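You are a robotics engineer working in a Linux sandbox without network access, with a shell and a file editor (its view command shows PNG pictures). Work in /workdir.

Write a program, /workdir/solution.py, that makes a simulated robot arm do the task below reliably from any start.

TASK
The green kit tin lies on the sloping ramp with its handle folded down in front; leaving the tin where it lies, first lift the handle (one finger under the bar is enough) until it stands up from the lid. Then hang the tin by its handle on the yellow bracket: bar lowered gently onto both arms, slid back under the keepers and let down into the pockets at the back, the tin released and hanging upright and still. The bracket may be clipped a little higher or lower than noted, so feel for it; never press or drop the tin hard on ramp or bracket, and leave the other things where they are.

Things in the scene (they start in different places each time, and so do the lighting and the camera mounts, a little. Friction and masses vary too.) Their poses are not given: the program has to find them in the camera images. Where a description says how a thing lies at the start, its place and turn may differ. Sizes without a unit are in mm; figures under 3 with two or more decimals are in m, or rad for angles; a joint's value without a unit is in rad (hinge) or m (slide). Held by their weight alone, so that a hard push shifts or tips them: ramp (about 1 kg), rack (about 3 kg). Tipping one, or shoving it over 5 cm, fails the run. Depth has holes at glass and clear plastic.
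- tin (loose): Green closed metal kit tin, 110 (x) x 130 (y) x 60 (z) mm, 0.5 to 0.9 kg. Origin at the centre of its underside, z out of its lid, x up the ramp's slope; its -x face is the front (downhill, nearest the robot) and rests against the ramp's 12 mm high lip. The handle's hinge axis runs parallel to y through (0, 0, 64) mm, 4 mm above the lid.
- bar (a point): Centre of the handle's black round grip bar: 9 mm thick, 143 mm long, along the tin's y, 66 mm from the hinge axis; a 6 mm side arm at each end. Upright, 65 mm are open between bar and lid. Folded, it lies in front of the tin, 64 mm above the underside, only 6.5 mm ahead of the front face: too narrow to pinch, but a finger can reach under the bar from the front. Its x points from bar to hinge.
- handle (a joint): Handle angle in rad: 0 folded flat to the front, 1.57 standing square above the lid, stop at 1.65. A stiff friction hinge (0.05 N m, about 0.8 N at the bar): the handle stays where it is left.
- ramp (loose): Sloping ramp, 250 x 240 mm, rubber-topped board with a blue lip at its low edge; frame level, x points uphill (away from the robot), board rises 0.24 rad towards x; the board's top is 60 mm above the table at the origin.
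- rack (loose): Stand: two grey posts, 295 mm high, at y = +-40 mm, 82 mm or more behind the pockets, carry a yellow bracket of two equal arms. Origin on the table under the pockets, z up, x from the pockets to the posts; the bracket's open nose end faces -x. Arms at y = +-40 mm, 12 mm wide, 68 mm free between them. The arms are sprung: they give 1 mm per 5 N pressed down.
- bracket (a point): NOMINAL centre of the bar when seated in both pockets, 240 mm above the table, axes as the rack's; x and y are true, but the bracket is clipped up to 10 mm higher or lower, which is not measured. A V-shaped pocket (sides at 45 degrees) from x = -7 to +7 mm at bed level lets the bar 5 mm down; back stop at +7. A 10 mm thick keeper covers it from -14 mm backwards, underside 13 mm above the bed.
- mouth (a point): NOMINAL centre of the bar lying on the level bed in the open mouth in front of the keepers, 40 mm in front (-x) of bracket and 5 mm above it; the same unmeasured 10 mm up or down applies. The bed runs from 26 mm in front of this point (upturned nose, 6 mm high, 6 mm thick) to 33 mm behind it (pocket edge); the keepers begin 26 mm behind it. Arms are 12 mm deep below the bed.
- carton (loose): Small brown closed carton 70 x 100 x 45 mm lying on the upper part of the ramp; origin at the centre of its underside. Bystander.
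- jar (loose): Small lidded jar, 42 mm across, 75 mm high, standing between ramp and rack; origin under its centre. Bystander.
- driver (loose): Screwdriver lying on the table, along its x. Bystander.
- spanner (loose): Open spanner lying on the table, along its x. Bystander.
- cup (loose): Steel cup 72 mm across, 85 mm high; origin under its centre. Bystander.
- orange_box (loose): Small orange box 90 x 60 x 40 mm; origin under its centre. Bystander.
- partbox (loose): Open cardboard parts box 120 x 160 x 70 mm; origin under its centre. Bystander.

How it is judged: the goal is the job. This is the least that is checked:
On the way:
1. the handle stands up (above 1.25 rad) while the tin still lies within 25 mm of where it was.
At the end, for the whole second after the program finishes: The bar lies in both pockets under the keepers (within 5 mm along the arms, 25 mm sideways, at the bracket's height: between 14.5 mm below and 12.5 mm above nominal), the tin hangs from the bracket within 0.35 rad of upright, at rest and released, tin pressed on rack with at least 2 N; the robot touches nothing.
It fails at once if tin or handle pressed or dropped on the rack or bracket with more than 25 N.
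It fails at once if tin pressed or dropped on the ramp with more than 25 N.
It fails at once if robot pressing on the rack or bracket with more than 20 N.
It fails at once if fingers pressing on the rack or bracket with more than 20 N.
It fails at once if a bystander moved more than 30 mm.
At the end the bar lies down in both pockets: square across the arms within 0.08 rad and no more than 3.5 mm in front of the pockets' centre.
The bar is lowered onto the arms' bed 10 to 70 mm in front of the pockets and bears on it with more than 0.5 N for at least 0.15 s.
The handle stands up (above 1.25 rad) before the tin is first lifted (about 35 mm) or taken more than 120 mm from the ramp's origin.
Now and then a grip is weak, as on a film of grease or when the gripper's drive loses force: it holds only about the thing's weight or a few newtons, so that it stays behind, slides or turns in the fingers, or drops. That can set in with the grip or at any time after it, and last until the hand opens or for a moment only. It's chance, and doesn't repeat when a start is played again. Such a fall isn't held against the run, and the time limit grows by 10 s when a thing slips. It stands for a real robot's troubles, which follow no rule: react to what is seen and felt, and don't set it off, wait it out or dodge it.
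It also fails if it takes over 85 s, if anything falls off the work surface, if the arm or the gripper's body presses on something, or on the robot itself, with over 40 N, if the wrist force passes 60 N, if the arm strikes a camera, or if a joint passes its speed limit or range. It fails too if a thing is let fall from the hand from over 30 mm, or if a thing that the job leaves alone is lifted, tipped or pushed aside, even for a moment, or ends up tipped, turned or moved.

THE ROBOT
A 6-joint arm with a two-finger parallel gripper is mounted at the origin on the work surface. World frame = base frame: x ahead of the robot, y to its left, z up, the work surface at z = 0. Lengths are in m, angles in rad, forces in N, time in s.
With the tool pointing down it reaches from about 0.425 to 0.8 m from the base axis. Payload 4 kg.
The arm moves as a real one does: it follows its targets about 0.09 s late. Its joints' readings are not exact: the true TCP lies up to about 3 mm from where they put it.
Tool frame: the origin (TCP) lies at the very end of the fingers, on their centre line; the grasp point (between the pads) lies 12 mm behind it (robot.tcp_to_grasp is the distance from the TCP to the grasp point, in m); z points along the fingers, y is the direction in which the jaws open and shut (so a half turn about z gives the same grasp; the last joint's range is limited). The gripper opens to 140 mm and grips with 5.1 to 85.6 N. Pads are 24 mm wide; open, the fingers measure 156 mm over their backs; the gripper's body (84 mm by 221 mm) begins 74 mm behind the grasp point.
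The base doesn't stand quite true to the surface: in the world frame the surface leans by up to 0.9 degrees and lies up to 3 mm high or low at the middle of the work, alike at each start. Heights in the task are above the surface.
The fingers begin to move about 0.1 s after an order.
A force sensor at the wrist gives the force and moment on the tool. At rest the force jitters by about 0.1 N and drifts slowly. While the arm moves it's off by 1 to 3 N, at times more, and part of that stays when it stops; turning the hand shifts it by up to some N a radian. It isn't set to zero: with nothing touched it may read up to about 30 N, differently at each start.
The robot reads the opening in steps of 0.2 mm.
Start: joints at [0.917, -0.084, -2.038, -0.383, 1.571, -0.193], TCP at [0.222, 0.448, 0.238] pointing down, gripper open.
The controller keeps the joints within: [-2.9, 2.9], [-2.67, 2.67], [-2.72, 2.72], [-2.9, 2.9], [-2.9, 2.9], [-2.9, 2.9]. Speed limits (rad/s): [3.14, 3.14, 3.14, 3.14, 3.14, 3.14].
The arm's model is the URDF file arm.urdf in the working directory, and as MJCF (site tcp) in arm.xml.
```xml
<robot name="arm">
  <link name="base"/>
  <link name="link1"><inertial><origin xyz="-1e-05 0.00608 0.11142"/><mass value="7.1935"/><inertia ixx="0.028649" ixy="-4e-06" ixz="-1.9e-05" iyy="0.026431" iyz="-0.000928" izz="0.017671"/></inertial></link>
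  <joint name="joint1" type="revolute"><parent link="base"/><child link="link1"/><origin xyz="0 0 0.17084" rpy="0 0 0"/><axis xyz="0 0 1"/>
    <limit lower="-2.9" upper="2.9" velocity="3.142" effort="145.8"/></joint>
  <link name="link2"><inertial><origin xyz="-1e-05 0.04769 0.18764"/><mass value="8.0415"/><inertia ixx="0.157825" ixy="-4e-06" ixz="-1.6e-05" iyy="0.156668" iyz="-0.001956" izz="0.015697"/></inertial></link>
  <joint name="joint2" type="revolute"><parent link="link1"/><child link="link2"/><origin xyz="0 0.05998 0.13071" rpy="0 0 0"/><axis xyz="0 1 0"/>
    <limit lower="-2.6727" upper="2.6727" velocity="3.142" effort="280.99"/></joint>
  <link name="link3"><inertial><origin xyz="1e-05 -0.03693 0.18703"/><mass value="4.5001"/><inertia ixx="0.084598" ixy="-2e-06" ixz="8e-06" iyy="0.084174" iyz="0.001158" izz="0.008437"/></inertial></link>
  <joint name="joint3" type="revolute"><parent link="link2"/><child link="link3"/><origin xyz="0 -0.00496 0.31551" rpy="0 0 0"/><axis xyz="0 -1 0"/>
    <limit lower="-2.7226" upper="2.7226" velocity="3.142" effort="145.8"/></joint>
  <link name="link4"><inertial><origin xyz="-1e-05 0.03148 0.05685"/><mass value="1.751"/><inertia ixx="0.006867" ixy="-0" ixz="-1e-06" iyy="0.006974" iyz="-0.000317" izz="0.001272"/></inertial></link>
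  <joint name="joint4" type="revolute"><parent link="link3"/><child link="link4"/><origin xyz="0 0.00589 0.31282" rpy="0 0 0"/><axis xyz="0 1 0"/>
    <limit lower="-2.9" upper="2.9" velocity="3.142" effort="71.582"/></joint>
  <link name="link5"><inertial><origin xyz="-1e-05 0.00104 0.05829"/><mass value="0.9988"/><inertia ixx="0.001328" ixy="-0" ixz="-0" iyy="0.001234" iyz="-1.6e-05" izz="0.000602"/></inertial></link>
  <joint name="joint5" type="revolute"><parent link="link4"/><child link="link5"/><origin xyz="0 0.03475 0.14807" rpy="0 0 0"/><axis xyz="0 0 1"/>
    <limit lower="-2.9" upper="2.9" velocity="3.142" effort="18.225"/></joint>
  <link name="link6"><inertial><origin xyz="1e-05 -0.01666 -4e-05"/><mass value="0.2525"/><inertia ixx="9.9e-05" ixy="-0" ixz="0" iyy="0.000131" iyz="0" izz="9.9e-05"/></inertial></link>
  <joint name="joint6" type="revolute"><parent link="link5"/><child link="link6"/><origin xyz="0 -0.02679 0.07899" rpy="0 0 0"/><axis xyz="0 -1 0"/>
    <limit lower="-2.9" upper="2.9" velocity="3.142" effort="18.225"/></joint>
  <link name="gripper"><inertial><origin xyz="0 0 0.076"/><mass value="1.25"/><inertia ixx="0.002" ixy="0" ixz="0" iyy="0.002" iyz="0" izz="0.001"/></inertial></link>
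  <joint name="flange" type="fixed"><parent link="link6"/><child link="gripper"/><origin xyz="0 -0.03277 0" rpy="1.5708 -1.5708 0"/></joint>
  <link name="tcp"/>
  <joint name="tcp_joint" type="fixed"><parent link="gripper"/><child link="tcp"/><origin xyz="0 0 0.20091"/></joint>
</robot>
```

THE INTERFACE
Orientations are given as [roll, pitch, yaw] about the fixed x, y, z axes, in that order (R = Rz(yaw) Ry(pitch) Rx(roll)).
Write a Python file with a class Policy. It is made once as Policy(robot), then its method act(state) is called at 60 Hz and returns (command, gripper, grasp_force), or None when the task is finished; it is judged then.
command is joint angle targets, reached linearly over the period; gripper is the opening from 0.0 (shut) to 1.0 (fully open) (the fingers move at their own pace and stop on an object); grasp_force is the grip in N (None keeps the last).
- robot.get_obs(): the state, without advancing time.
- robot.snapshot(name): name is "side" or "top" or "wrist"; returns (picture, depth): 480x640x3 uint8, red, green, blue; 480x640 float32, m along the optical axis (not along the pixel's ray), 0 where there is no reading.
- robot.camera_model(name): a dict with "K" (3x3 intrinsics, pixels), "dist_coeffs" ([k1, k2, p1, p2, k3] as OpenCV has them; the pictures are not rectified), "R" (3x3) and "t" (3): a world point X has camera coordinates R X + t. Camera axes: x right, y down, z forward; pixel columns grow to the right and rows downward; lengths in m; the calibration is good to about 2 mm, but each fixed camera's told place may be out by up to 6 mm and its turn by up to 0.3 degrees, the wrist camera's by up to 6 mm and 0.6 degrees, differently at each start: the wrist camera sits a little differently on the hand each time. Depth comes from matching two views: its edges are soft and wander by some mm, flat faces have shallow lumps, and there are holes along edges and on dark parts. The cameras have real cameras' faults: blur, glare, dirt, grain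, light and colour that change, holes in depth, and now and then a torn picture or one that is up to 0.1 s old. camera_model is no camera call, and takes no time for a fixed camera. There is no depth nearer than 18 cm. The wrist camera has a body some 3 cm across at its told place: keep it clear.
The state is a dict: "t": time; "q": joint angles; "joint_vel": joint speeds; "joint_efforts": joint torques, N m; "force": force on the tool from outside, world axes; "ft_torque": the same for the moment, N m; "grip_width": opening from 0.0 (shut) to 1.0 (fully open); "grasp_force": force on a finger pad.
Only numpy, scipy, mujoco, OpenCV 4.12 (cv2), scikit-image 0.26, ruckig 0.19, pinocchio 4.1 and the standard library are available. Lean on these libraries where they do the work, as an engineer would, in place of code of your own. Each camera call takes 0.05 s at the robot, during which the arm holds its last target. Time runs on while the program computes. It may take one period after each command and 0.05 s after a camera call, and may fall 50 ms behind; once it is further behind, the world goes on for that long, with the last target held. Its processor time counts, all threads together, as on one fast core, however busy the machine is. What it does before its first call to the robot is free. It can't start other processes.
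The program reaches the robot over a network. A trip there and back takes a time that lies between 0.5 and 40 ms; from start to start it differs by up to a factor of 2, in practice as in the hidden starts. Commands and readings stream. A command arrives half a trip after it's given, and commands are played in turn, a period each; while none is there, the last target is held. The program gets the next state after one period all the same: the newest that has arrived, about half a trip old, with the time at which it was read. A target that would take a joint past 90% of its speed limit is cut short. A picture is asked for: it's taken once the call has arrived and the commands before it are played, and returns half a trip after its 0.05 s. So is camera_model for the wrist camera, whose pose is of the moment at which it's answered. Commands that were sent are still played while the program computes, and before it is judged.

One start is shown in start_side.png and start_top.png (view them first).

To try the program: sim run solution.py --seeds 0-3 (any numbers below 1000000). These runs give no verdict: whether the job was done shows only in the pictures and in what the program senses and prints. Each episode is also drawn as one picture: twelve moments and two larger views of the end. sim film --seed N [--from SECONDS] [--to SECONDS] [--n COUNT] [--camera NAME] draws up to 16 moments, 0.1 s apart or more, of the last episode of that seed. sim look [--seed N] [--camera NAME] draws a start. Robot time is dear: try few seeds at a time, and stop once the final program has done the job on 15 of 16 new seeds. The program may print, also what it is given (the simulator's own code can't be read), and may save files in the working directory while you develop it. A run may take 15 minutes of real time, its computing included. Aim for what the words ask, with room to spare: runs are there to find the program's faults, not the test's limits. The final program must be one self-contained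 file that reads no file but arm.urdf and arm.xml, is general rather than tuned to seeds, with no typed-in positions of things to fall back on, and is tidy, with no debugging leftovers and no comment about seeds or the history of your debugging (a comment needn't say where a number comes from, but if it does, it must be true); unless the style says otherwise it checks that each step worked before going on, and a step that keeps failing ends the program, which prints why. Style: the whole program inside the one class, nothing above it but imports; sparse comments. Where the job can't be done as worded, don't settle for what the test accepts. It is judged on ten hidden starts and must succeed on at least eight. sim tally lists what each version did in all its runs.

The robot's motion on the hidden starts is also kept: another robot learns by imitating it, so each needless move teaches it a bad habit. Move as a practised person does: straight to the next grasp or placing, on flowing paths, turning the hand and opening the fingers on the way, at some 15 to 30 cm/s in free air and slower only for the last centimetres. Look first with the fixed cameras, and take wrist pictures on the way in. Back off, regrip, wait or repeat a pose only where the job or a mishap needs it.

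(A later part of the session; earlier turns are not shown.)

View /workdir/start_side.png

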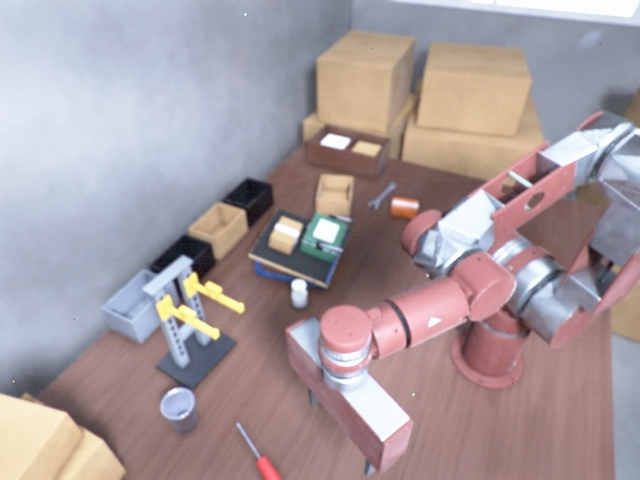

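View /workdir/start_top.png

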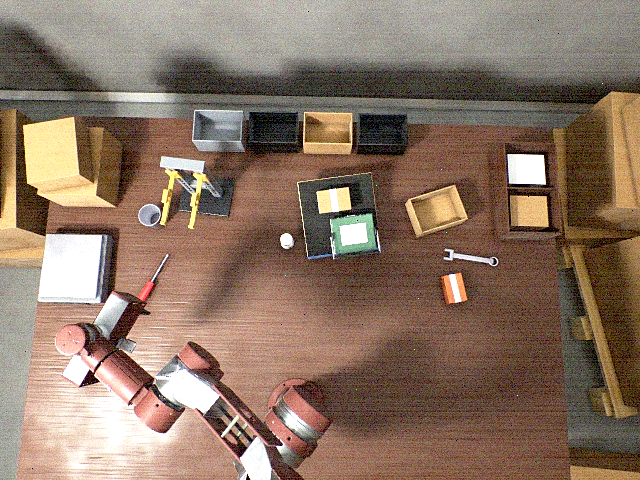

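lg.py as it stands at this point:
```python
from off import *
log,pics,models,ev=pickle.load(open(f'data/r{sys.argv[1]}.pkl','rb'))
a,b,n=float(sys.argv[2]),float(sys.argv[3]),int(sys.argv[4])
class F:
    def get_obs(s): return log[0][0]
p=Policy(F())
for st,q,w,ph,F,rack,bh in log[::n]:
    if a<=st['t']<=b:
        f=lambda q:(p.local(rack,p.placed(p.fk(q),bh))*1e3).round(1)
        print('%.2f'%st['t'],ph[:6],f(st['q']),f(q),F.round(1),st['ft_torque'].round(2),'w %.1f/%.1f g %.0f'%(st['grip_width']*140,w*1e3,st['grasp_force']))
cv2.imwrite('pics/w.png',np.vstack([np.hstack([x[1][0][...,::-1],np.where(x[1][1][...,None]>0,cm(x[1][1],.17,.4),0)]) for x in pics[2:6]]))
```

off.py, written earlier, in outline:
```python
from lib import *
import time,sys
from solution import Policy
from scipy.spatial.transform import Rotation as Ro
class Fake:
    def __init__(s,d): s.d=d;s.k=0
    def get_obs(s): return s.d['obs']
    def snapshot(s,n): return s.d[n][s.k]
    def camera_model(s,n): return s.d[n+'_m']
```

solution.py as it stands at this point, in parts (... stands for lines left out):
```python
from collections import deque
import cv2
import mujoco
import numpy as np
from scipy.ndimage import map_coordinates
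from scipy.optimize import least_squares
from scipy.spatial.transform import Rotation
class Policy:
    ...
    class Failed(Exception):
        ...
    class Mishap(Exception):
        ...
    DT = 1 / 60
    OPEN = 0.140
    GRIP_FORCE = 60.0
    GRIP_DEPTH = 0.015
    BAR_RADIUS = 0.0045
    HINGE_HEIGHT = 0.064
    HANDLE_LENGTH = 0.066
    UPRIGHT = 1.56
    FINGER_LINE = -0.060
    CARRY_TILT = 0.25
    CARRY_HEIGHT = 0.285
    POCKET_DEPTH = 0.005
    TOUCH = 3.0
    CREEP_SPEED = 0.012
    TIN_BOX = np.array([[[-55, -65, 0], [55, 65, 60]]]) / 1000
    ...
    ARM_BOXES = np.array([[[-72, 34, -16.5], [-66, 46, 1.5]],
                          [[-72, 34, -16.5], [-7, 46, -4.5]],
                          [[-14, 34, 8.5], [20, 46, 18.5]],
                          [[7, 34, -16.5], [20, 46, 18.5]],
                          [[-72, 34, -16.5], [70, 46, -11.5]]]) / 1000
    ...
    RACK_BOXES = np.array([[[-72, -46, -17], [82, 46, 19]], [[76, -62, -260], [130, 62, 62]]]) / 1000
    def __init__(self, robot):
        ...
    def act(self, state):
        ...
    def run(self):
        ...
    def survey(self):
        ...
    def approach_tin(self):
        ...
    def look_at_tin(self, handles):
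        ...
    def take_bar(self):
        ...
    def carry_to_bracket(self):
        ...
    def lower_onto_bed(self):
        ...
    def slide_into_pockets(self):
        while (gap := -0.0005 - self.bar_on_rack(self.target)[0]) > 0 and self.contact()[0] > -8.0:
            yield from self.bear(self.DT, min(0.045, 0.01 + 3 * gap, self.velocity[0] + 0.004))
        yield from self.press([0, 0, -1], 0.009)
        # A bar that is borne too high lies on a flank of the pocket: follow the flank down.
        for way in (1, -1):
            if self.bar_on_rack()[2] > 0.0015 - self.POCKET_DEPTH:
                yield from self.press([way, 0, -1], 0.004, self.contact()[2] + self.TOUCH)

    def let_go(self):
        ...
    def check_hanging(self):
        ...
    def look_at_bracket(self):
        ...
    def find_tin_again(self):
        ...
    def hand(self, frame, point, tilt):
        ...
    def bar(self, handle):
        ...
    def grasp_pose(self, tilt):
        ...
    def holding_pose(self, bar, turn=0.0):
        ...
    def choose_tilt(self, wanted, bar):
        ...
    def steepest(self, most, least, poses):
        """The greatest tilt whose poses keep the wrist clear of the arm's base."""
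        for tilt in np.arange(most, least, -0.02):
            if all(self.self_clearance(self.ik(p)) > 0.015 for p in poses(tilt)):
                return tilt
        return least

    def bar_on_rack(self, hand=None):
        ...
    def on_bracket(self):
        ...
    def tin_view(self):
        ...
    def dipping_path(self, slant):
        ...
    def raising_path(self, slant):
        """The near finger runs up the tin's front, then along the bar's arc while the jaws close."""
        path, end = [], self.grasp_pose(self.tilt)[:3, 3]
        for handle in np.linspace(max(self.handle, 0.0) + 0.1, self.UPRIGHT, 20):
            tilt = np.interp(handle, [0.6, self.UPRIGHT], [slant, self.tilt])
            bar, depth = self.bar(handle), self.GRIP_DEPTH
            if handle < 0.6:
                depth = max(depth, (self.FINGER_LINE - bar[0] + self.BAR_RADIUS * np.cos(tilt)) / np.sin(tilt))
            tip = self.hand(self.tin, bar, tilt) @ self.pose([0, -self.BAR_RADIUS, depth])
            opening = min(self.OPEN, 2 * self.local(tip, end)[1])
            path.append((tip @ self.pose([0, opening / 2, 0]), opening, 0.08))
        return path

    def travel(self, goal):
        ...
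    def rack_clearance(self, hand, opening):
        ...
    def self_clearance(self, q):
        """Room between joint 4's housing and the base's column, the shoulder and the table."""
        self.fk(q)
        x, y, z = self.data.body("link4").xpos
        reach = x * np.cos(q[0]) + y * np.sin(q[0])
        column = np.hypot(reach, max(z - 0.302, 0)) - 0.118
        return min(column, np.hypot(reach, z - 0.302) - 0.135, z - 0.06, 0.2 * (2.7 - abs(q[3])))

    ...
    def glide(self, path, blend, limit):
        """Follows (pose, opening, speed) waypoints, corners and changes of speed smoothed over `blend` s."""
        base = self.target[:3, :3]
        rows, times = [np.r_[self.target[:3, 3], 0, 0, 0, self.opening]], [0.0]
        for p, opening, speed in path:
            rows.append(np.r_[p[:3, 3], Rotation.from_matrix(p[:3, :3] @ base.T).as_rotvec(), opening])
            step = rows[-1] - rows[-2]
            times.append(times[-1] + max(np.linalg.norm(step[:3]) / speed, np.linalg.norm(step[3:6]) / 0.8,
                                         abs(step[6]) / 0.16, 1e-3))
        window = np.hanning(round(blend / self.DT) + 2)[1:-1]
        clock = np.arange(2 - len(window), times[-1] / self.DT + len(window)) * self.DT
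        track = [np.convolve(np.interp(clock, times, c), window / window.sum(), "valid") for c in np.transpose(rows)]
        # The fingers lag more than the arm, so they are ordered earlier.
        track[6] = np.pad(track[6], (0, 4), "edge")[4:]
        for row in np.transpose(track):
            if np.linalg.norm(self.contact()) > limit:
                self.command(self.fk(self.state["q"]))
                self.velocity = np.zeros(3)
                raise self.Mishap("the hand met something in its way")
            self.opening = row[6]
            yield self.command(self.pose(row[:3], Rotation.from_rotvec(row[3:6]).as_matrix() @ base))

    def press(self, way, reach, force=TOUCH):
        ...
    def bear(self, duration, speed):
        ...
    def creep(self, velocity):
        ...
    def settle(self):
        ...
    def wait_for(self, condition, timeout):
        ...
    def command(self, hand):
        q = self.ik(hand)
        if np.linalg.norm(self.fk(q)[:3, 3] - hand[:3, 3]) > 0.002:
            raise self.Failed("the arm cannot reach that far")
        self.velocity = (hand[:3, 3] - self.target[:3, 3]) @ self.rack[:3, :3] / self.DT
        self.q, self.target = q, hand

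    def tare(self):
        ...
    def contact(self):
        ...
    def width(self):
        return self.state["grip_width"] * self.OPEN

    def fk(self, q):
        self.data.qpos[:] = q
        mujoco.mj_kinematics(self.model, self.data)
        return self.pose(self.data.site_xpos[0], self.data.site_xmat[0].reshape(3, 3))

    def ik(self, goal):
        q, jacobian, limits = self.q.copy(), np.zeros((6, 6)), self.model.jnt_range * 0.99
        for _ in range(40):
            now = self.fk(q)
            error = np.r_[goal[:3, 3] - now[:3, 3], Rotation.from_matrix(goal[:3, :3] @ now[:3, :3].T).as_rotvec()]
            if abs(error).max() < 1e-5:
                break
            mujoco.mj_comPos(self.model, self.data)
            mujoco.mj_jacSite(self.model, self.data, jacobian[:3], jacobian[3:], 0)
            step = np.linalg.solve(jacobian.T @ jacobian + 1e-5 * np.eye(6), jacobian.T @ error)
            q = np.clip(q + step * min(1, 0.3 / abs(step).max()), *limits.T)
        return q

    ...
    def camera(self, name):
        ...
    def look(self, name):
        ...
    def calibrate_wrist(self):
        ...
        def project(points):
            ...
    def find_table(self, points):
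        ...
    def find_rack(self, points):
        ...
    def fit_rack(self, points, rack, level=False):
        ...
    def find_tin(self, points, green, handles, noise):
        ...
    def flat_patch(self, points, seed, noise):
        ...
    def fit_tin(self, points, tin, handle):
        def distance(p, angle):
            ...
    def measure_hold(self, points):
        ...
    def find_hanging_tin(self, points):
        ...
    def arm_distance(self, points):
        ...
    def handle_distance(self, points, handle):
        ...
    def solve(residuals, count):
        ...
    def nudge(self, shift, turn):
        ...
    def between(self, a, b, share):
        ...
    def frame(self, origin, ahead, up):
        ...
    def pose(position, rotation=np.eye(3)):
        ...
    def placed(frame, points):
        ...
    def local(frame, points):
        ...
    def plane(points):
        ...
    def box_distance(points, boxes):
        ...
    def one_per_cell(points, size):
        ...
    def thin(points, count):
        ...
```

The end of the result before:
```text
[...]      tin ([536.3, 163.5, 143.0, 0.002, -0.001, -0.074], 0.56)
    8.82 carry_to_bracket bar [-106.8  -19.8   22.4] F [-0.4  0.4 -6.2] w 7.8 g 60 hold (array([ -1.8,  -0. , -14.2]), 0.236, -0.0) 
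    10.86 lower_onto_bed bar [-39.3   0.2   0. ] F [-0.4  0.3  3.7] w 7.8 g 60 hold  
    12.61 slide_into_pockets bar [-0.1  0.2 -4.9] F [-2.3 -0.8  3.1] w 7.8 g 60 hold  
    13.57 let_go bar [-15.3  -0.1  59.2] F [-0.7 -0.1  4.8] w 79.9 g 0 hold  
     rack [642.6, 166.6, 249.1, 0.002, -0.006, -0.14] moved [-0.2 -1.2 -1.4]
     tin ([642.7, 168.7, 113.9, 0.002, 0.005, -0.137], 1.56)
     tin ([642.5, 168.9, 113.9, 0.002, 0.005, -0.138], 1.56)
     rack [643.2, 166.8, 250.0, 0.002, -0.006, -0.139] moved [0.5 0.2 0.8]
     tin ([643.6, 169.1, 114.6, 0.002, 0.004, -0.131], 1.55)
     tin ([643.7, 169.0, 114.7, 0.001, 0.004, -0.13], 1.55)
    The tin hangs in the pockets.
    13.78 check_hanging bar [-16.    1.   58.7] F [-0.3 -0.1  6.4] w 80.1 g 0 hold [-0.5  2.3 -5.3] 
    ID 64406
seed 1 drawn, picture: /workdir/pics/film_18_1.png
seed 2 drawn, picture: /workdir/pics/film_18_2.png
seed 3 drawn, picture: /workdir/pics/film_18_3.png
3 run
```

```bash
cd /workdir; sim film --seed 3 --from 3.8 --to 7.0 --n 16 --camera wrist; python lg.py 64406 3.7 7.2 5 | cut -c1-150
```

```text
picture: /workdir/pics/part_0_3.png
3.73 approa [-138.4 -430.6  -56.4] [-138.3 -430.1  -56.6] [-0.4 -0.7 -0.3] [-0.04  0.71 -0.08] w 140.0/140.0 g 0
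3.81 take_b [-136.  -433.5  -56.8] [-136.2 -432.8  -57.3] [0.3 0.5 0. ] [ 0.    0.66 -0.04] w 140.0/140.0 g 0
3.96 take_b [-135.7 -433.3  -56.3] [-136.5 -432.   -59.2] [ 0.1  0.1 -0.1] [ 0.01  0.67 -0.04] w 140.0/140.0 g 0
4.04 take_b [-134.8 -432.7  -55.2] [-138.1 -428.2  -67.5] [ 1.2 -0.7  1.2] [-0.04  0.6  -0.07] w 140.0/140.0 g 0
4.12 take_b [-134.1 -430.3  -57.7] [-139.7 -423.1  -79.2] [ 1.7 -0.2  3.1] [-0.03  0.5  -0.07] w 140.0/140.0 g 0
4.21 take_b [-136.7 -425.8  -71.3] [-137.4 -420.7  -88.1] [1.9 1.1 0.2] [ 0.06  0.78 -0.02] w 140.0/140.0 g 0
4.29 take_b [-138.2 -421.7  -87.4] [-132.  -420.5  -94.4] [-0.3  1.  -1.3] [0.13 1.   0.  ] w 140.0/140.0 g 0
4.38 take_b [-134.2 -420.7  -95.5] [-126.3 -420.6 -100.4] [-0.3 -0.2 -0.8] [ 0.06  0.89 -0.04] w 140.0/140.0 g 0
4.46 take_b [-127.6 -420.9  -99.3] [-120.5 -420.7 -106.4] [-0.2  0.4  1. ] [ 0.04  0.78 -0.03] w 140.0/140.0 g 0
4.54 take_b [-121.5 -421.1 -104.3] [-115.  -420.7 -111.9] [-0.5  0.9  0.1] [ 0.05  0.79 -0.04] w 140.0/140.0 g 0
4.62 take_b [-116.  -421.1 -110. ] [-112.3 -420.8 -112.7] [-0.3  0.3  0.1] [ 0.05  0.79 -0.04] w 140.0/140.0 g 0
4.71 take_b [-112.8 -420.8 -113.2] [-113.2 -420.7 -107.5] [ 1.   0.4 -1.6] [ 0.06  0.84 -0.03] w 140.0/140.0 g 0
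4.79 take_b [-112.7 -420.7 -110. ] [-114.8 -420.7 -101. ] [ 0.5 -0.3 -1.7] [ 0.03  0.87 -0.05] w 140.0/140.0 g 0
4.88 take_b [-113.8 -420.5 -102.7] [-116.3 -420.6  -94.5] [ 0.8  1.3 -1.5] [ 0.04  0.79 -0.02] w 140.0/140.0 g 0
4.96 take_b [-115.5 -420.5  -96. ] [-117.3 -420.6  -88. ] [-0.4  0.3 -1.5] [ 0.07  0.94 -0.05] w 140.0/138.5 g 0
5.04 take_b [-116.7 -420.5  -89.3] [-117.5 -420.6  -81.8] [-0.   0.2 -1.7] [ 0.06  0.95 -0.05] w 139.8/130.9 g 0
5.12 take_b [-117.2 -420.5  -82.8] [-118.9 -420.5  -77.3] [-0.4  0.2 -0.7] [0.12 1.12 0.  ] w 137.6/118.2 g 1
5.21 take_b [-118.5 -420.5  -78. ] [-120.6 -420.5  -74.7] [-3.7  0.2 -0.2] [0.22 1.52 0.01] w 129.9/104.8 g 1
5.29 take_b [-120.5 -420.6  -75.6] [-121.6 -420.5  -72.9] [-3.6  1.1 -0.5] [0.31 1.54 0.05] w 117.8/91.5 g 1
5.38 take_b [-121.9 -420.8  -73.6] [-122.1 -420.5  -71.6] [-3.2  0.9  0.4] [0.26 1.46 0.03] w 104.8/78.2 g 1
5.46 take_b [-122.3 -420.8  -71.3] [-122.3 -420.5  -70.6] [-2.4  0.6  0.6] [ 0.16  1.19 -0.01] w 91.5/64.8 g 1
5.54 take_b [-123.  -420.8  -70.4] [-122.2 -420.5  -70.1] [-1.9 -0.3 -0.5] [-0.01  1.16 -0.08] w 78.3/51.5 g 1
5.62 take_b [-123.  -420.6  -69.7] [-121.9 -420.5  -69.9] [-1.7 -0.4  0.6] [-0.04  1.03 -0.09] w 64.9/38.2 g 1
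5.71 take_b [-122.8 -420.5  -69.4] [-121.3 -420.5  -70.2] [-2.   0.2  1.2] [-0.01  0.96 -0.08] w 51.5/24.8 g 1
5.79 take_b [-122.3 -420.4  -69.6] [-120.5 -420.5  -70.9] [-1.5 -0.3  0.1] [-0.01  0.88 -0.08] w 38.2/13.5 g 0
5.88 take_b [-121.6 -420.2  -70.2] [-119.8 -420.5  -71.6] [-1.6  0.5  0.2] [-0.01  0.82 -0.08] w 25.0/9.2 g 0
5.96 take_b [-120.7 -420.2  -70.6] [-119.5 -420.5  -71.9] [-0.3 -0.4 -0.2] [-0.07  0.78 -0.11] w 14.3/9.0 g 0
6.04 take_b [-120.1 -420.2  -70.8] [-119.5 -420.5  -71.9] [-0.9 -0.6  0.5] [-0.06  0.76 -0.1 ] w 10.1/0.0 g 0
6.12 take_b [-119.9 -420.1  -71.3] [-119.5 -420.5  -71.9] [-0.6 -0.  -0.1] [ 0.06  0.7  -0.03] w 8.9/0.0 g 0
6.21 carry_ [-119.8 -420.1  -71.3] [-119.6 -420.5  -71.7] [-1.7  1.   1.5] [0.23 0.8  0.04] w 7.8/0.0 g 60
6.29 carry_ [-119.6 -420.1  -71.2] [-120.  -420.5  -69.9] [-2.3  1.7  2.8] [0.29 0.76 0.08] w 7.8/0.0 g 60
6.38 carry_ [-120.1 -420.1  -71.3] [-121.3 -420.4  -64.6] [ 2.  -0.3 -2.9] [-0.18  0.4  -0.11] w 7.8/0.0 g 60
6.46 carry_ [-122.2 -419.5  -69.8] [-123.5 -420.4  -55.7] [ 1.9 -0.6 -8. ] [-0.03  0.96 -0.04] w 7.8/0.0 g 60
6.54 carry_ [-124.1 -419.1  -62.1] [-126.1 -419.9  -44.5] [ 1.   0.5 -7.4] [0.12 0.92 0.02] w 7.8/0.0 g 60
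6.62 carry_ [-126.8 -419.3  -51.4] [-128.2 -417.3  -32. ] [ 0.2  0.9 -5.3] [ 0.01  1.35 -0.06] w 7.8/0.0 g 60
6.71 carry_ [-130.  -417.7  -40.5] [-129.2 -410.4  -17.5] [-1.4  0.1 -6.7] [-0.05  1.37 -0.1 ] w 7.8/0.0 g 60
6.79 carry_ [-132.4 -412.3  -28.3] [-129.2 -399.4   -1.1] [-0.  -1.  -8.8] [-0.1   1.33 -0.11] w 7.8/0.0 g 60
6.88 carry_ [-132.5 -402.4  -12.5] [-128.6 -385.9   15.3] [-1.3 -0.9 -7.9] [-0.06  1.18 -0.1 ] w 7.8/0.0 g 60
6.96 carry_ [-131.  -389.6    6. ] [-127.8 -370.4   27.9] [ 0.5  1.  -5.5] [-0.02  0.91 -0.05] w 7.8/0.0 g 60
7.04 carry_ [-129.1 -375.    23. ] [-126.9 -352.2   34.6] [ 1.3 -2.  -3.9] [-0.09  0.64 -0.07] w 7.8/0.0 g 60
7.12 carry_ [-127.8 -357.7   32.7] [-125.9 -331.5   36.1] [ 2.1 -0.5 -5.1] [-0.12  0.54 -0.08] w 7.8/0.0 g 60
```

View /workdir/pics/part_0_3.png

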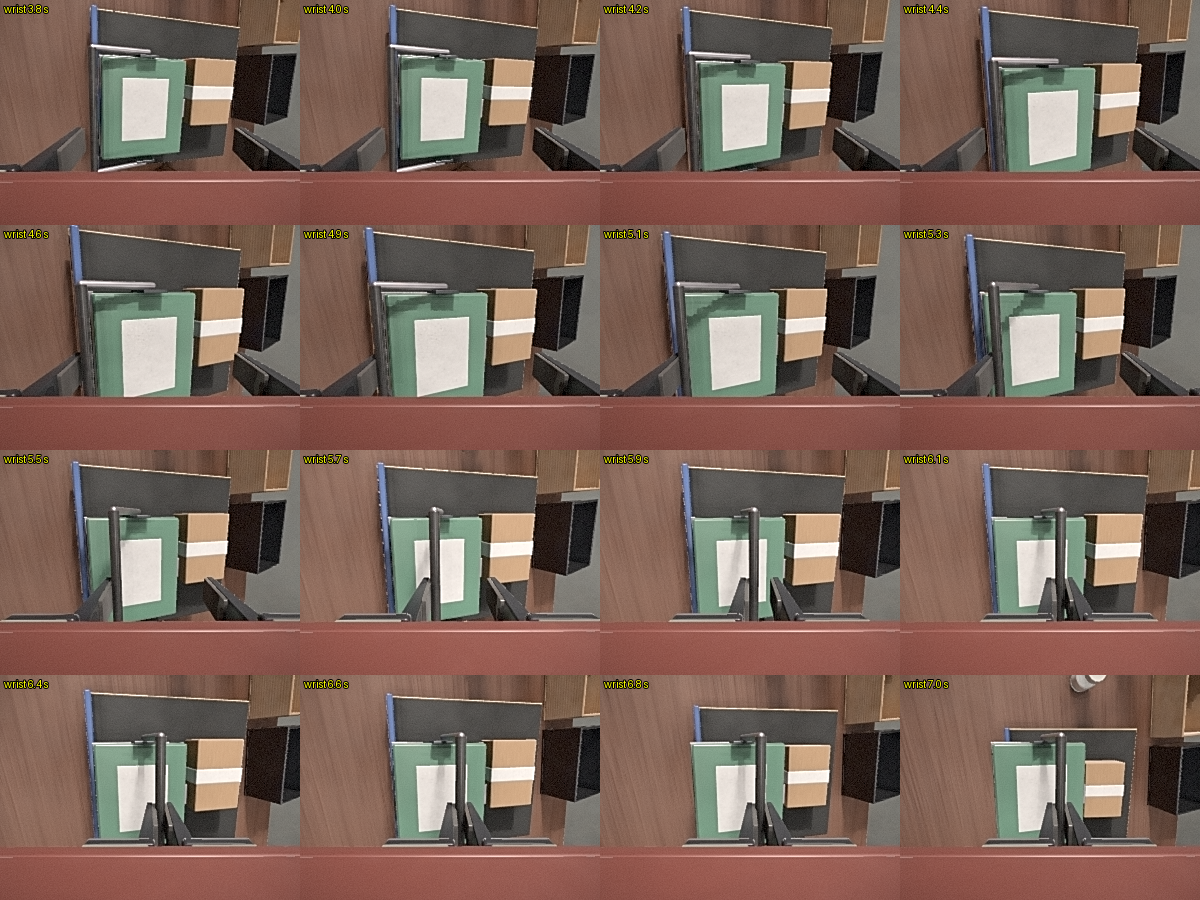

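```bash
cd /workdir; cat > ed5.py <<'E'
exec(open('ed1.py').read().split("rep('''")[0])
rep('''            bar, depth = self.bar(handle), self.GRIP_DEPTH
''','''            # Drawing the pad outward at first makes its friction help the bar up.
            bar, depth = self.bar(handle), np.interp(handle, [0.3, 1.0, self.UPRIGHT], [0.018, 0.011, self.GRIP_DEPTH])
''')
open('solution.py','w').write(s)
E
python ed5.py; python mkdev.py; cat > r.sh <<'E'
sim run ${2:-dev.py} --seeds $1 > last.txt; cat last.txt >> all.txt; grep -vE "^     (tin|rack) [\[(]|drawn|printed|let_go|approach_tin" last.txt | sed 's/(forces smoothed.*limit)//; s/ hold  *$//'
E
sh r.sh 4-11
```

```text
seed 4: ran (13.87 s, 0.45 s of it while the program computed)
  peaks : {'wrist_N': 8.07, 'joint_speed': 0.63}
    4.36 take_bar bar [-160.9  535.4  -64.6] F [-1.4 -0.2 -0.1] w 8.0 g 60
    7.51 carry_to_bracket bar [-108.8  -10.8   23.3] F [-0.5  0.3 -6. ] w 7.8 g 60 hold (array([ -2.7,  -0. , -13.1]), 0.24, -0.002) 
    9.53 lower_onto_bed bar [-39.4  -0.1   0. ] F [-0.3  0.2  3.4] w 7.8 g 60
    11.31 slide_into_pockets bar [ 0.2 -0.2 -5. ] F [-0.3  0.6  3.4] w 7.8 g 60
    The tin hangs in the pockets.
    12.43 check_hanging bar [-16.7   1.3  59. ] F [-0.5  0.1  6.7] w 80.1 g 0 hold [-0.8  1.8 -5.4] 
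    ID 203431
seed 5: ran (14.64 s, 0.42 s of it while the program computed)
  peaks : {'wrist_N': 9.28, 'joint_speed': 0.77}
    6.03 take_bar bar [ -70.9 -286.4  -59.2] F [-1.1  0.6  0.3] w 8.0 g 60
    8.28 carry_to_bracket bar [-108.7   -7.5   22.4] F [ 0.3  0.4 -7.5] w 7.8 g 60 hold (array([ -1.9,  -0. , -15.3]), 0.233, -0.001) 
    10.32 lower_onto_bed bar [-39.3   0.2  -0. ] F [-0.1 -0.2  3.7] w 7.8 g 60
    12.04 slide_into_pockets bar [-0.2  0.3 -4.8] F [-3.6 -1.3  3.2] w 7.8 g 60
    The tin hangs in the pockets.
    13.19 check_hanging bar [-16.3   0.6  59.5] F [-0.5 -0.4  7. ] w 80.1 g 0 hold [-1.1  1.3 -5.4] 
    ID 208776
seed 6: ran (13.71 s, 0.45 s of it while the program computed)
  peaks : {'wrist_N': 8.14, 'joint_speed': 0.9}
    4.73 take_bar bar [-180.2  367.   -73.8] F [-1.4 -0.3  0.4] w 8.0 g 60
    7.33 carry_to_bracket bar [-110.8  -11.    24.6] F [ 0.3  0.  -6.1] w 7.8 g 60 hold (array([ -1.3,  -0. , -14.4]), 0.23, -0.003) 
    9.36 lower_onto_bed bar [-39.3  -0.3   0. ] F [ 0.1 -0.4  3.5] w 7.8 g 60
    11.12 slide_into_pockets bar [ 0.1 -0.3 -4.9] F [-1.3  0.3  3.5] w 7.8 g 60
    The tin hangs in the pockets.
    12.27 check_hanging bar [-15.8   1.1  59.1] F [-0.3 -0.4  6.5] w 80.1 g 0 hold [-0.5  1.1 -5.3] 
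    ID 254594
seed 7: ran (14.82 s, 0.43 s of it while the program computed)
  peaks : {'wrist_N': 7.58, 'joint_speed': 0.75}
    6.20 take_bar bar [-115.4 -289.7  -72.4] F [-0.7  1.   0.1] w 8.0 g 60
    8.33 carry_to_bracket bar [-110.3  -19.3   22.3] F [ 0.2 -0.  -6.1] w 7.8 g 60 hold (array([ -2.1,  -0. , -14.6]), 0.228, 0.0) 
    10.40 lower_onto_bed bar [-39.2   0.1  -0. ] F [0.  0.1 4.1] w 7.8 g 60
    12.20 slide_into_pockets bar [ 0.2  0.  -5.1] F [-0.2  0.1  3.6] w 7.8 g 60
    The tin hangs in the pockets.
    13.38 check_hanging bar [-16.3   1.7  58.2] F [ 0.  -0.4  5.6] w 80.1 g 0 hold [-0.7  2.  -5.2] 
    ID 167036
seed 8: ran (14.17 s, 0.35 s of it while the program computed)
  peaks : {'wrist_N': 7.48, 'joint_speed': 0.75}
    4.57 take_bar bar [-110.6  526.   -75.5] F [-1.   0.2  0. ] w 8.0 g 60
    7.75 carry_to_bracket bar [-109.2  -11.3   24.6] F [-0.1  0.7 -5.2] w 7.8 g 60 hold (array([ -1.3,  -0. , -14.2]), 0.226, -0.001) 
    9.83 lower_onto_bed bar [-39.4  -0.3   0. ] F [-0.6  0.1  3.7] w 7.8 g 60
    11.57 slide_into_pockets bar [-0.1 -0.2 -4.8] F [-2.5  0.8  3.1] w 7.8 g 60
    The tin hangs in the pockets.
    12.72 check_hanging bar [-15.5   0.1  59.2] F [-0.4 -0.1  6. ] w 80.1 g 0 hold [-0.5  0.5 -5.1] 
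    ID 115965
seed 9: ran (14.17 s, 0.45 s of it while the program computed)
  peaks : {'wrist_N': 7.63, 'joint_speed': 0.6}
    5.76 take_bar bar [-110.1 -257.1  -59.6] F [-0.1  1.   0.8] w 8.0 g 60
    7.81 carry_to_bracket bar [-103.9   -4.6   23.1] F [ 0.7  0.4 -5.9] w 7.8 g 60 hold (array([ -2.4,  -0. , -14.4]), 0.241, 0.003) 
    9.85 lower_onto_bed bar [-39.3  -0.1   0. ] F [-0.5 -0.2  3.8] w 7.8 g 60
    11.55 slide_into_pockets bar [-0.3 -0.1 -4.8] F [-4.6  0.1  3.4] w 7.8 g 60
    The tin hangs in the pockets.
    12.71 check_hanging bar [-16.1   1.1  58.2] F [-0.6 -0.2  5.8] w 80.1 g 0 hold [-0.5  1.8 -5.5] 
    ID 206185
seed 10: ran (14.35 s, 0.39 s of it while the program computed)
  peaks : {'wrist_N': 9.61, 'joint_speed': 0.6}
    4.78 take_bar bar [ 57.1 462.1 -64.4] F [-1.7  0.8 -0. ] w 8.0 g 60
    7.90 carry_to_bracket bar [-114.6  -11.5   22.8] F [-0.5  0.4 -7.5] w 7.8 g 60 hold (array([ -1.4,  -0. , -14.4]), 0.23, 0.002) 
    9.97 lower_onto_bed bar [-39.3  -0.5   0. ] F [-0.5  0.5  3.9] w 7.8 g 60
    11.73 slide_into_pockets bar [ 0.2 -0.4 -4.8] F [0.3 0.8 3.1] w 7.8 g 60
    The tin hangs in the pockets.
    12.88 check_hanging bar [-15.3   1.4  58.8] F [0.2 0.2 7.5] w 80.1 g 0 hold [-0.5  1.7 -5.4] 
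    ID 388604
seed 11: ran (13.7 s, 0.38 s of it while the program computed)
  peaks : {'wrist_N': 8.03, 'joint_speed': 0.59}
    4.52 take_bar bar [-71.  410.  -73.2] F [-1.  -0.5 -0. ] w 8.0 g 60
    7.28 carry_to_bracket bar [-102.3   -3.3   22.1] F [ 0.2  0.1 -5.8] w 7.8 g 60 hold (array([ -1.,  -0., -14.]), 0.238, 0.001) 
    9.33 lower_onto_bed bar [-39.3  -0.2   0. ] F [0.1 0.4 3.9] w 7.8 g 60
    11.08 slide_into_pockets bar [ 0.  -0.2 -4.7] F [-1.9  0.7  3.1] w 7.8 g 60
    The tin hangs in the pockets.
    12.24 check_hanging bar [-16.3   1.1  57.7] F [-0.2  0.4  5.8] w 80.1 g 0 hold [-0.2  1.2 -5.2] 
    ID 236153
8 run
```

```bash
cd /workdir; cat > an.py <<'E'
from off import *
import re
for sd,id_ in re.findall(r'seed (\d+): (?:ran|fail|[a-z]).*?ID (\d+)',open('last.txt').read(),re.S):
    log,pics,models,ev=pickle.load(open(f'data/r{id_}.pkl','rb'))
    class F:
        def get_obs(s): return log[0][0]
    p=Policy(F())
    t=np.array([l[0]['t'] for l in log]);v=np.array([l[0]['joint_vel'] for l in log]);q=np.array([l[1] for l in log]);c=np.diff(q,axis=0)*60;ph=np.array([l[3] for l in log]);Fc=np.array([l[4] for l in log])
    i,j=np.unravel_index(abs(v).argmax(),v.shape);a,b=np.unravel_index(abs(c).argmax(),c.shape)
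    k=(ph=='take_bar')
    print(sd,id_,'vel %.2f j%d t%.2f %s'%(v[i,j],j+1,t[i],ph[i][:5]),'cmd %.2f j%d t%.2f'%(c[a,b],b+1,t[a]),'acc %.0f'%(abs(np.diff(c,axis=0)).max()*60),'clr %.3f'%min(p.self_clearance(x) for x in q[::3]),'qmax',abs(q).max(0).round(2),'raiseFx %.1f'%Fc[k][:,0].min(),'gaps',np.sum(np.diff(t)>.04))
E
python an.py
```

```text
4 203431 vel 1.98 j4 t5.12 carry cmd 2.09 j4 t5.03 acc 15 clr 0.120 qmax [0.92 0.91 2.31 2.01 1.69 2.03] raiseFx -2.6 gaps 4
5 208776 vel 2.43 j4 t6.78 carry cmd -2.70 j4 t3.77 acc 21 clr 0.013 qmax [0.92 0.92 2.67 2.42 1.97 2.14] raiseFx -1.9 gaps 4
6 254594 vel -2.82 j4 t2.63 take_ cmd -3.50 j4 t2.42 acc 27 clr 0.012 qmax [0.92 1.01 2.67 2.6  1.7  2.07] raiseFx -1.7 gaps 4
7 167036 vel 2.35 j4 t6.97 carry cmd 2.47 j4 t6.85 acc 16 clr 0.063 qmax [0.92 0.94 2.5  2.32 1.93 2.09] raiseFx -2.9 gaps 4
8 115965 vel 2.35 j4 t5.33 carry cmd 2.46 j4 t5.23 acc 17 clr 0.090 qmax [0.92 0.93 2.34 2.25 1.74 2.27] raiseFx -3.1 gaps 4
9 206185 vel 1.89 j4 t6.51 carry cmd 1.96 j4 t6.41 acc 13 clr 0.025 qmax [0.92 0.67 2.63 2.04 2.17 2.54] raiseFx -1.6 gaps 4
10 388604 vel 1.89 j4 t5.57 carry cmd 1.99 j4 t5.45 acc 12 clr 0.093 qmax [0.92 0.93 2.4  2.01 1.78 2.46] raiseFx -2.4 gaps 4
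11 236153 vel 1.85 j4 t5.28 carry cmd 1.94 j4 t5.18 acc 12 clr 0.051 qmax [0.92 0.86 2.54 1.95 1.67 1.94] raiseFx -2.0 gaps 4
```

```bash
cd /workdir; cat > ed6.py <<'E'
exec(open('ed1.py').read().split("rep('''")[0])
block("        base = self.target[:3, :3]\n","        window = np.hanning",'''        base, q = self.target[:3, :3], self.q
        rows, times = [np.r_[self.target[:3, 3], 0, 0, 0, self.opening]], [0.0]

        def hand(row):
            return self.pose(row[:3], Rotation.from_rotvec(row[3:6]).as_matrix() @ base)

        for p, opening, speed in path:
            end = np.r_[p[:3, 3], Rotation.from_matrix(p[:3, :3] @ base.T).as_rotvec(), opening]
            for row in np.linspace(rows[-1], end, 2 + int(np.linalg.norm((end - rows[-1])[:3]) / 0.04))[1:]:
                step, last, q = row - rows[-1], q, self.ik(hand(row), q)
                rows.append(row)
                times.append(times[-1] + max(np.linalg.norm(step[:3]) / speed, np.linalg.norm(step[3:6]) / 0.8,
                                             abs(step[6]) / 0.16, abs(q - last).max() / 1.7, 1e-3))
''')
rep("yield self.command(self.pose(row[:3], Rotation.from_rotvec(row[3:6]).as_matrix() @ base))","yield self.command(hand(row))")
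rep('''    def ik(self, goal):
        q, jacobian, limits = self.q.copy(), np.zeros((6, 6)), self.model.jnt_range * 0.99
''','''    def ik(self, goal, q):
        jacobian, limits = np.zeros((6, 6)), self.model.jnt_range * 0.99
''')
rep("self.ik(p))","self.ik(p, self.q))")
rep("q = self.ik(hand)\n","q = self.ik(hand, self.q)\n")
rep("z - 0.302) - 0.135","z - 0.302) - 0.15")
rep("-0.0005 - self.bar_on_rack","-0.001 - self.bar_on_rack")
open('solution.py','w').write(s)
E
python ed6.py; cat >> mkdev.py <<'E'
inj='''
PLAN=%s
Dev=Policy
class Policy(Dev):
    t0=None;over=False
    def act(s,st):
        o=Dev.act(s,st);ph,dt,dur=PLAN[s.id]
        if s.t0 is None and s.ph.startswith(ph): s.t0=st['t']
        if o is not None and s.t0 is not None and dt<=st['t']-s.t0<dt+dur and s.holding: o=(o[0],0.0096/0.14,o[2])
        return o
'''
import sys
if len(sys.argv)>1: open('/workdir/inj.py','w').write(s+inj%sys.argv[1])
E
python mkdev.py "{'203431':('carry',0,.7),'208776':('carry',.6,.4),'254594':('carry',1.3,.4),'167036':('lower',.95,.4)}"; sh r.sh 4-7 inj.py
```

```text
seed 4: ran (19.31 s, 0.57 s of it while the program computed)
  peaks : {'wrist_N': 8.54, 'joint_speed': 0.53}
    4.36 take_bar bar [-160.6  535.8  -64.5] F [-1.7 -0.3  0.1] w 8.0 g 60
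    5.2 s: the bar slipped out of the fingers
    7.49 find_tin_again bar [-186.2  519.2   -5.5] F [-0.4  0.8 -1.1] w 140.0 g 0
    9.67 take_bar bar [-99.2 548.5 -53.5] F [-2.  -0.3  1.7] w 7.1 g 60
    12.88 carry_to_bracket bar [-112.7   -9.9   36.6] F [ 0.3 -0.3 -5.7] w 6.9 g 60 hold (array([ -0.3,  -0. , -27.4]), 0.427, -0.001) 
    14.96 lower_onto_bed bar [-39.4  -0.2  -0. ] F [-0.3 -0.7  3.7] w 6.9 g 60
    16.68 slide_into_pockets bar [-0.3 -0.2 -4.1] F [ 1.2 -1.   3.3] w 6.9 g 60
    The tin hangs in the pockets.
    17.84 check_hanging bar [-28.6   1.5  54. ] F [-0.5 -0.9  6.5] w 80.1 g 0 hold [-0.3  2.  -5.2] 
    ID 203431
seed 5: ran (10.41 s, 0.46 s of it while the program computed)
  peaks : {'wrist_N': 9.17, 'joint_speed': 0.54}
    6.42 take_bar bar [ -70.4 -286.9  -59.3] F [ 0.1 -0.2 -0.4] w 8.0 g 60
    7.6 s: the bar slipped out of the fingers
    Giving up: the handle has folded away from the robot
    ID 208776
seed 6: ran (21.52 s, 1.39 s of it while the program computed)
  peaks : {'wrist_N': 8.27, 'joint_speed': 0.58}
    5.21 take_bar bar [-180.1  367.   -73.8] F [-1.3 -0.3  0.2] w 8.0 g 60
    7.1 s: the bar slipped out of the fingers
    9.51 find_tin_again bar [-178.1  186.6  -54.9] F [-0.8  1.7  0.4] w 140.0 g 0
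    11.24 take_bar bar [-164.1  196.4 -119.3] F [-0.8 -0.7  1.1] w 8.0 g 60
    13.31 carry_to_bracket bar [-110.    -9.1   19.9] F [ 0.1 -1.  -6. ] w 7.8 g 60 hold (array([ 0.1,  0. , -9.4]), 0.15, -0.003) 
    15.36 lower_onto_bed bar [-39.3  -0.3  -0. ] F [-0.1 -0.1  3.6] w 7.8 g 60
    17.12 slide_into_pockets bar [-0.2 -0.2 -4.7] F [ 1.4 -0.   3.2] w 7.8 g 60
    The tin hangs in the pockets.
    19.99 check_hanging bar [-11.3   0.9  59.6] F [-0.  -0.2  6.6] w 80.1 g 0 hold [-1.   0.6 -5.3] 
    ID 254594
seed 7: ran (14.25 s, 0.42 s of it while the program computed)
  peaks : {'wrist_N': 7.57, 'joint_speed': 0.54}
    6.23 take_bar bar [-115.4 -289.8  -72.4] F [-1.1  1.2  0.1] w 8.0 g 60
    8.52 carry_to_bracket bar [-110.8  -19.    22.2] F [ 0.   0.  -5.8] w 7.8 g 60 hold (array([ -1.6,  -0. , -14.6]), 0.228, -0.0) 
    9.91 lower_onto_bed bar [-38.7  -0.1  -0. ] F [-0.9 -0.2  5.5] w 9.6 g 0
    11.62 slide_into_pockets bar [-0.7 -0.  -4.1] F [-7.7 -0.4  6.4] w 7.8 g 60
    The tin hangs in the pockets.
    12.80 check_hanging bar [-16.5   0.4  56.9] F [0.1 0.  5.5] w 80.1 g 0 hold [ -0.7   1.2 -15.7] 
    ID 167036
4 run
```

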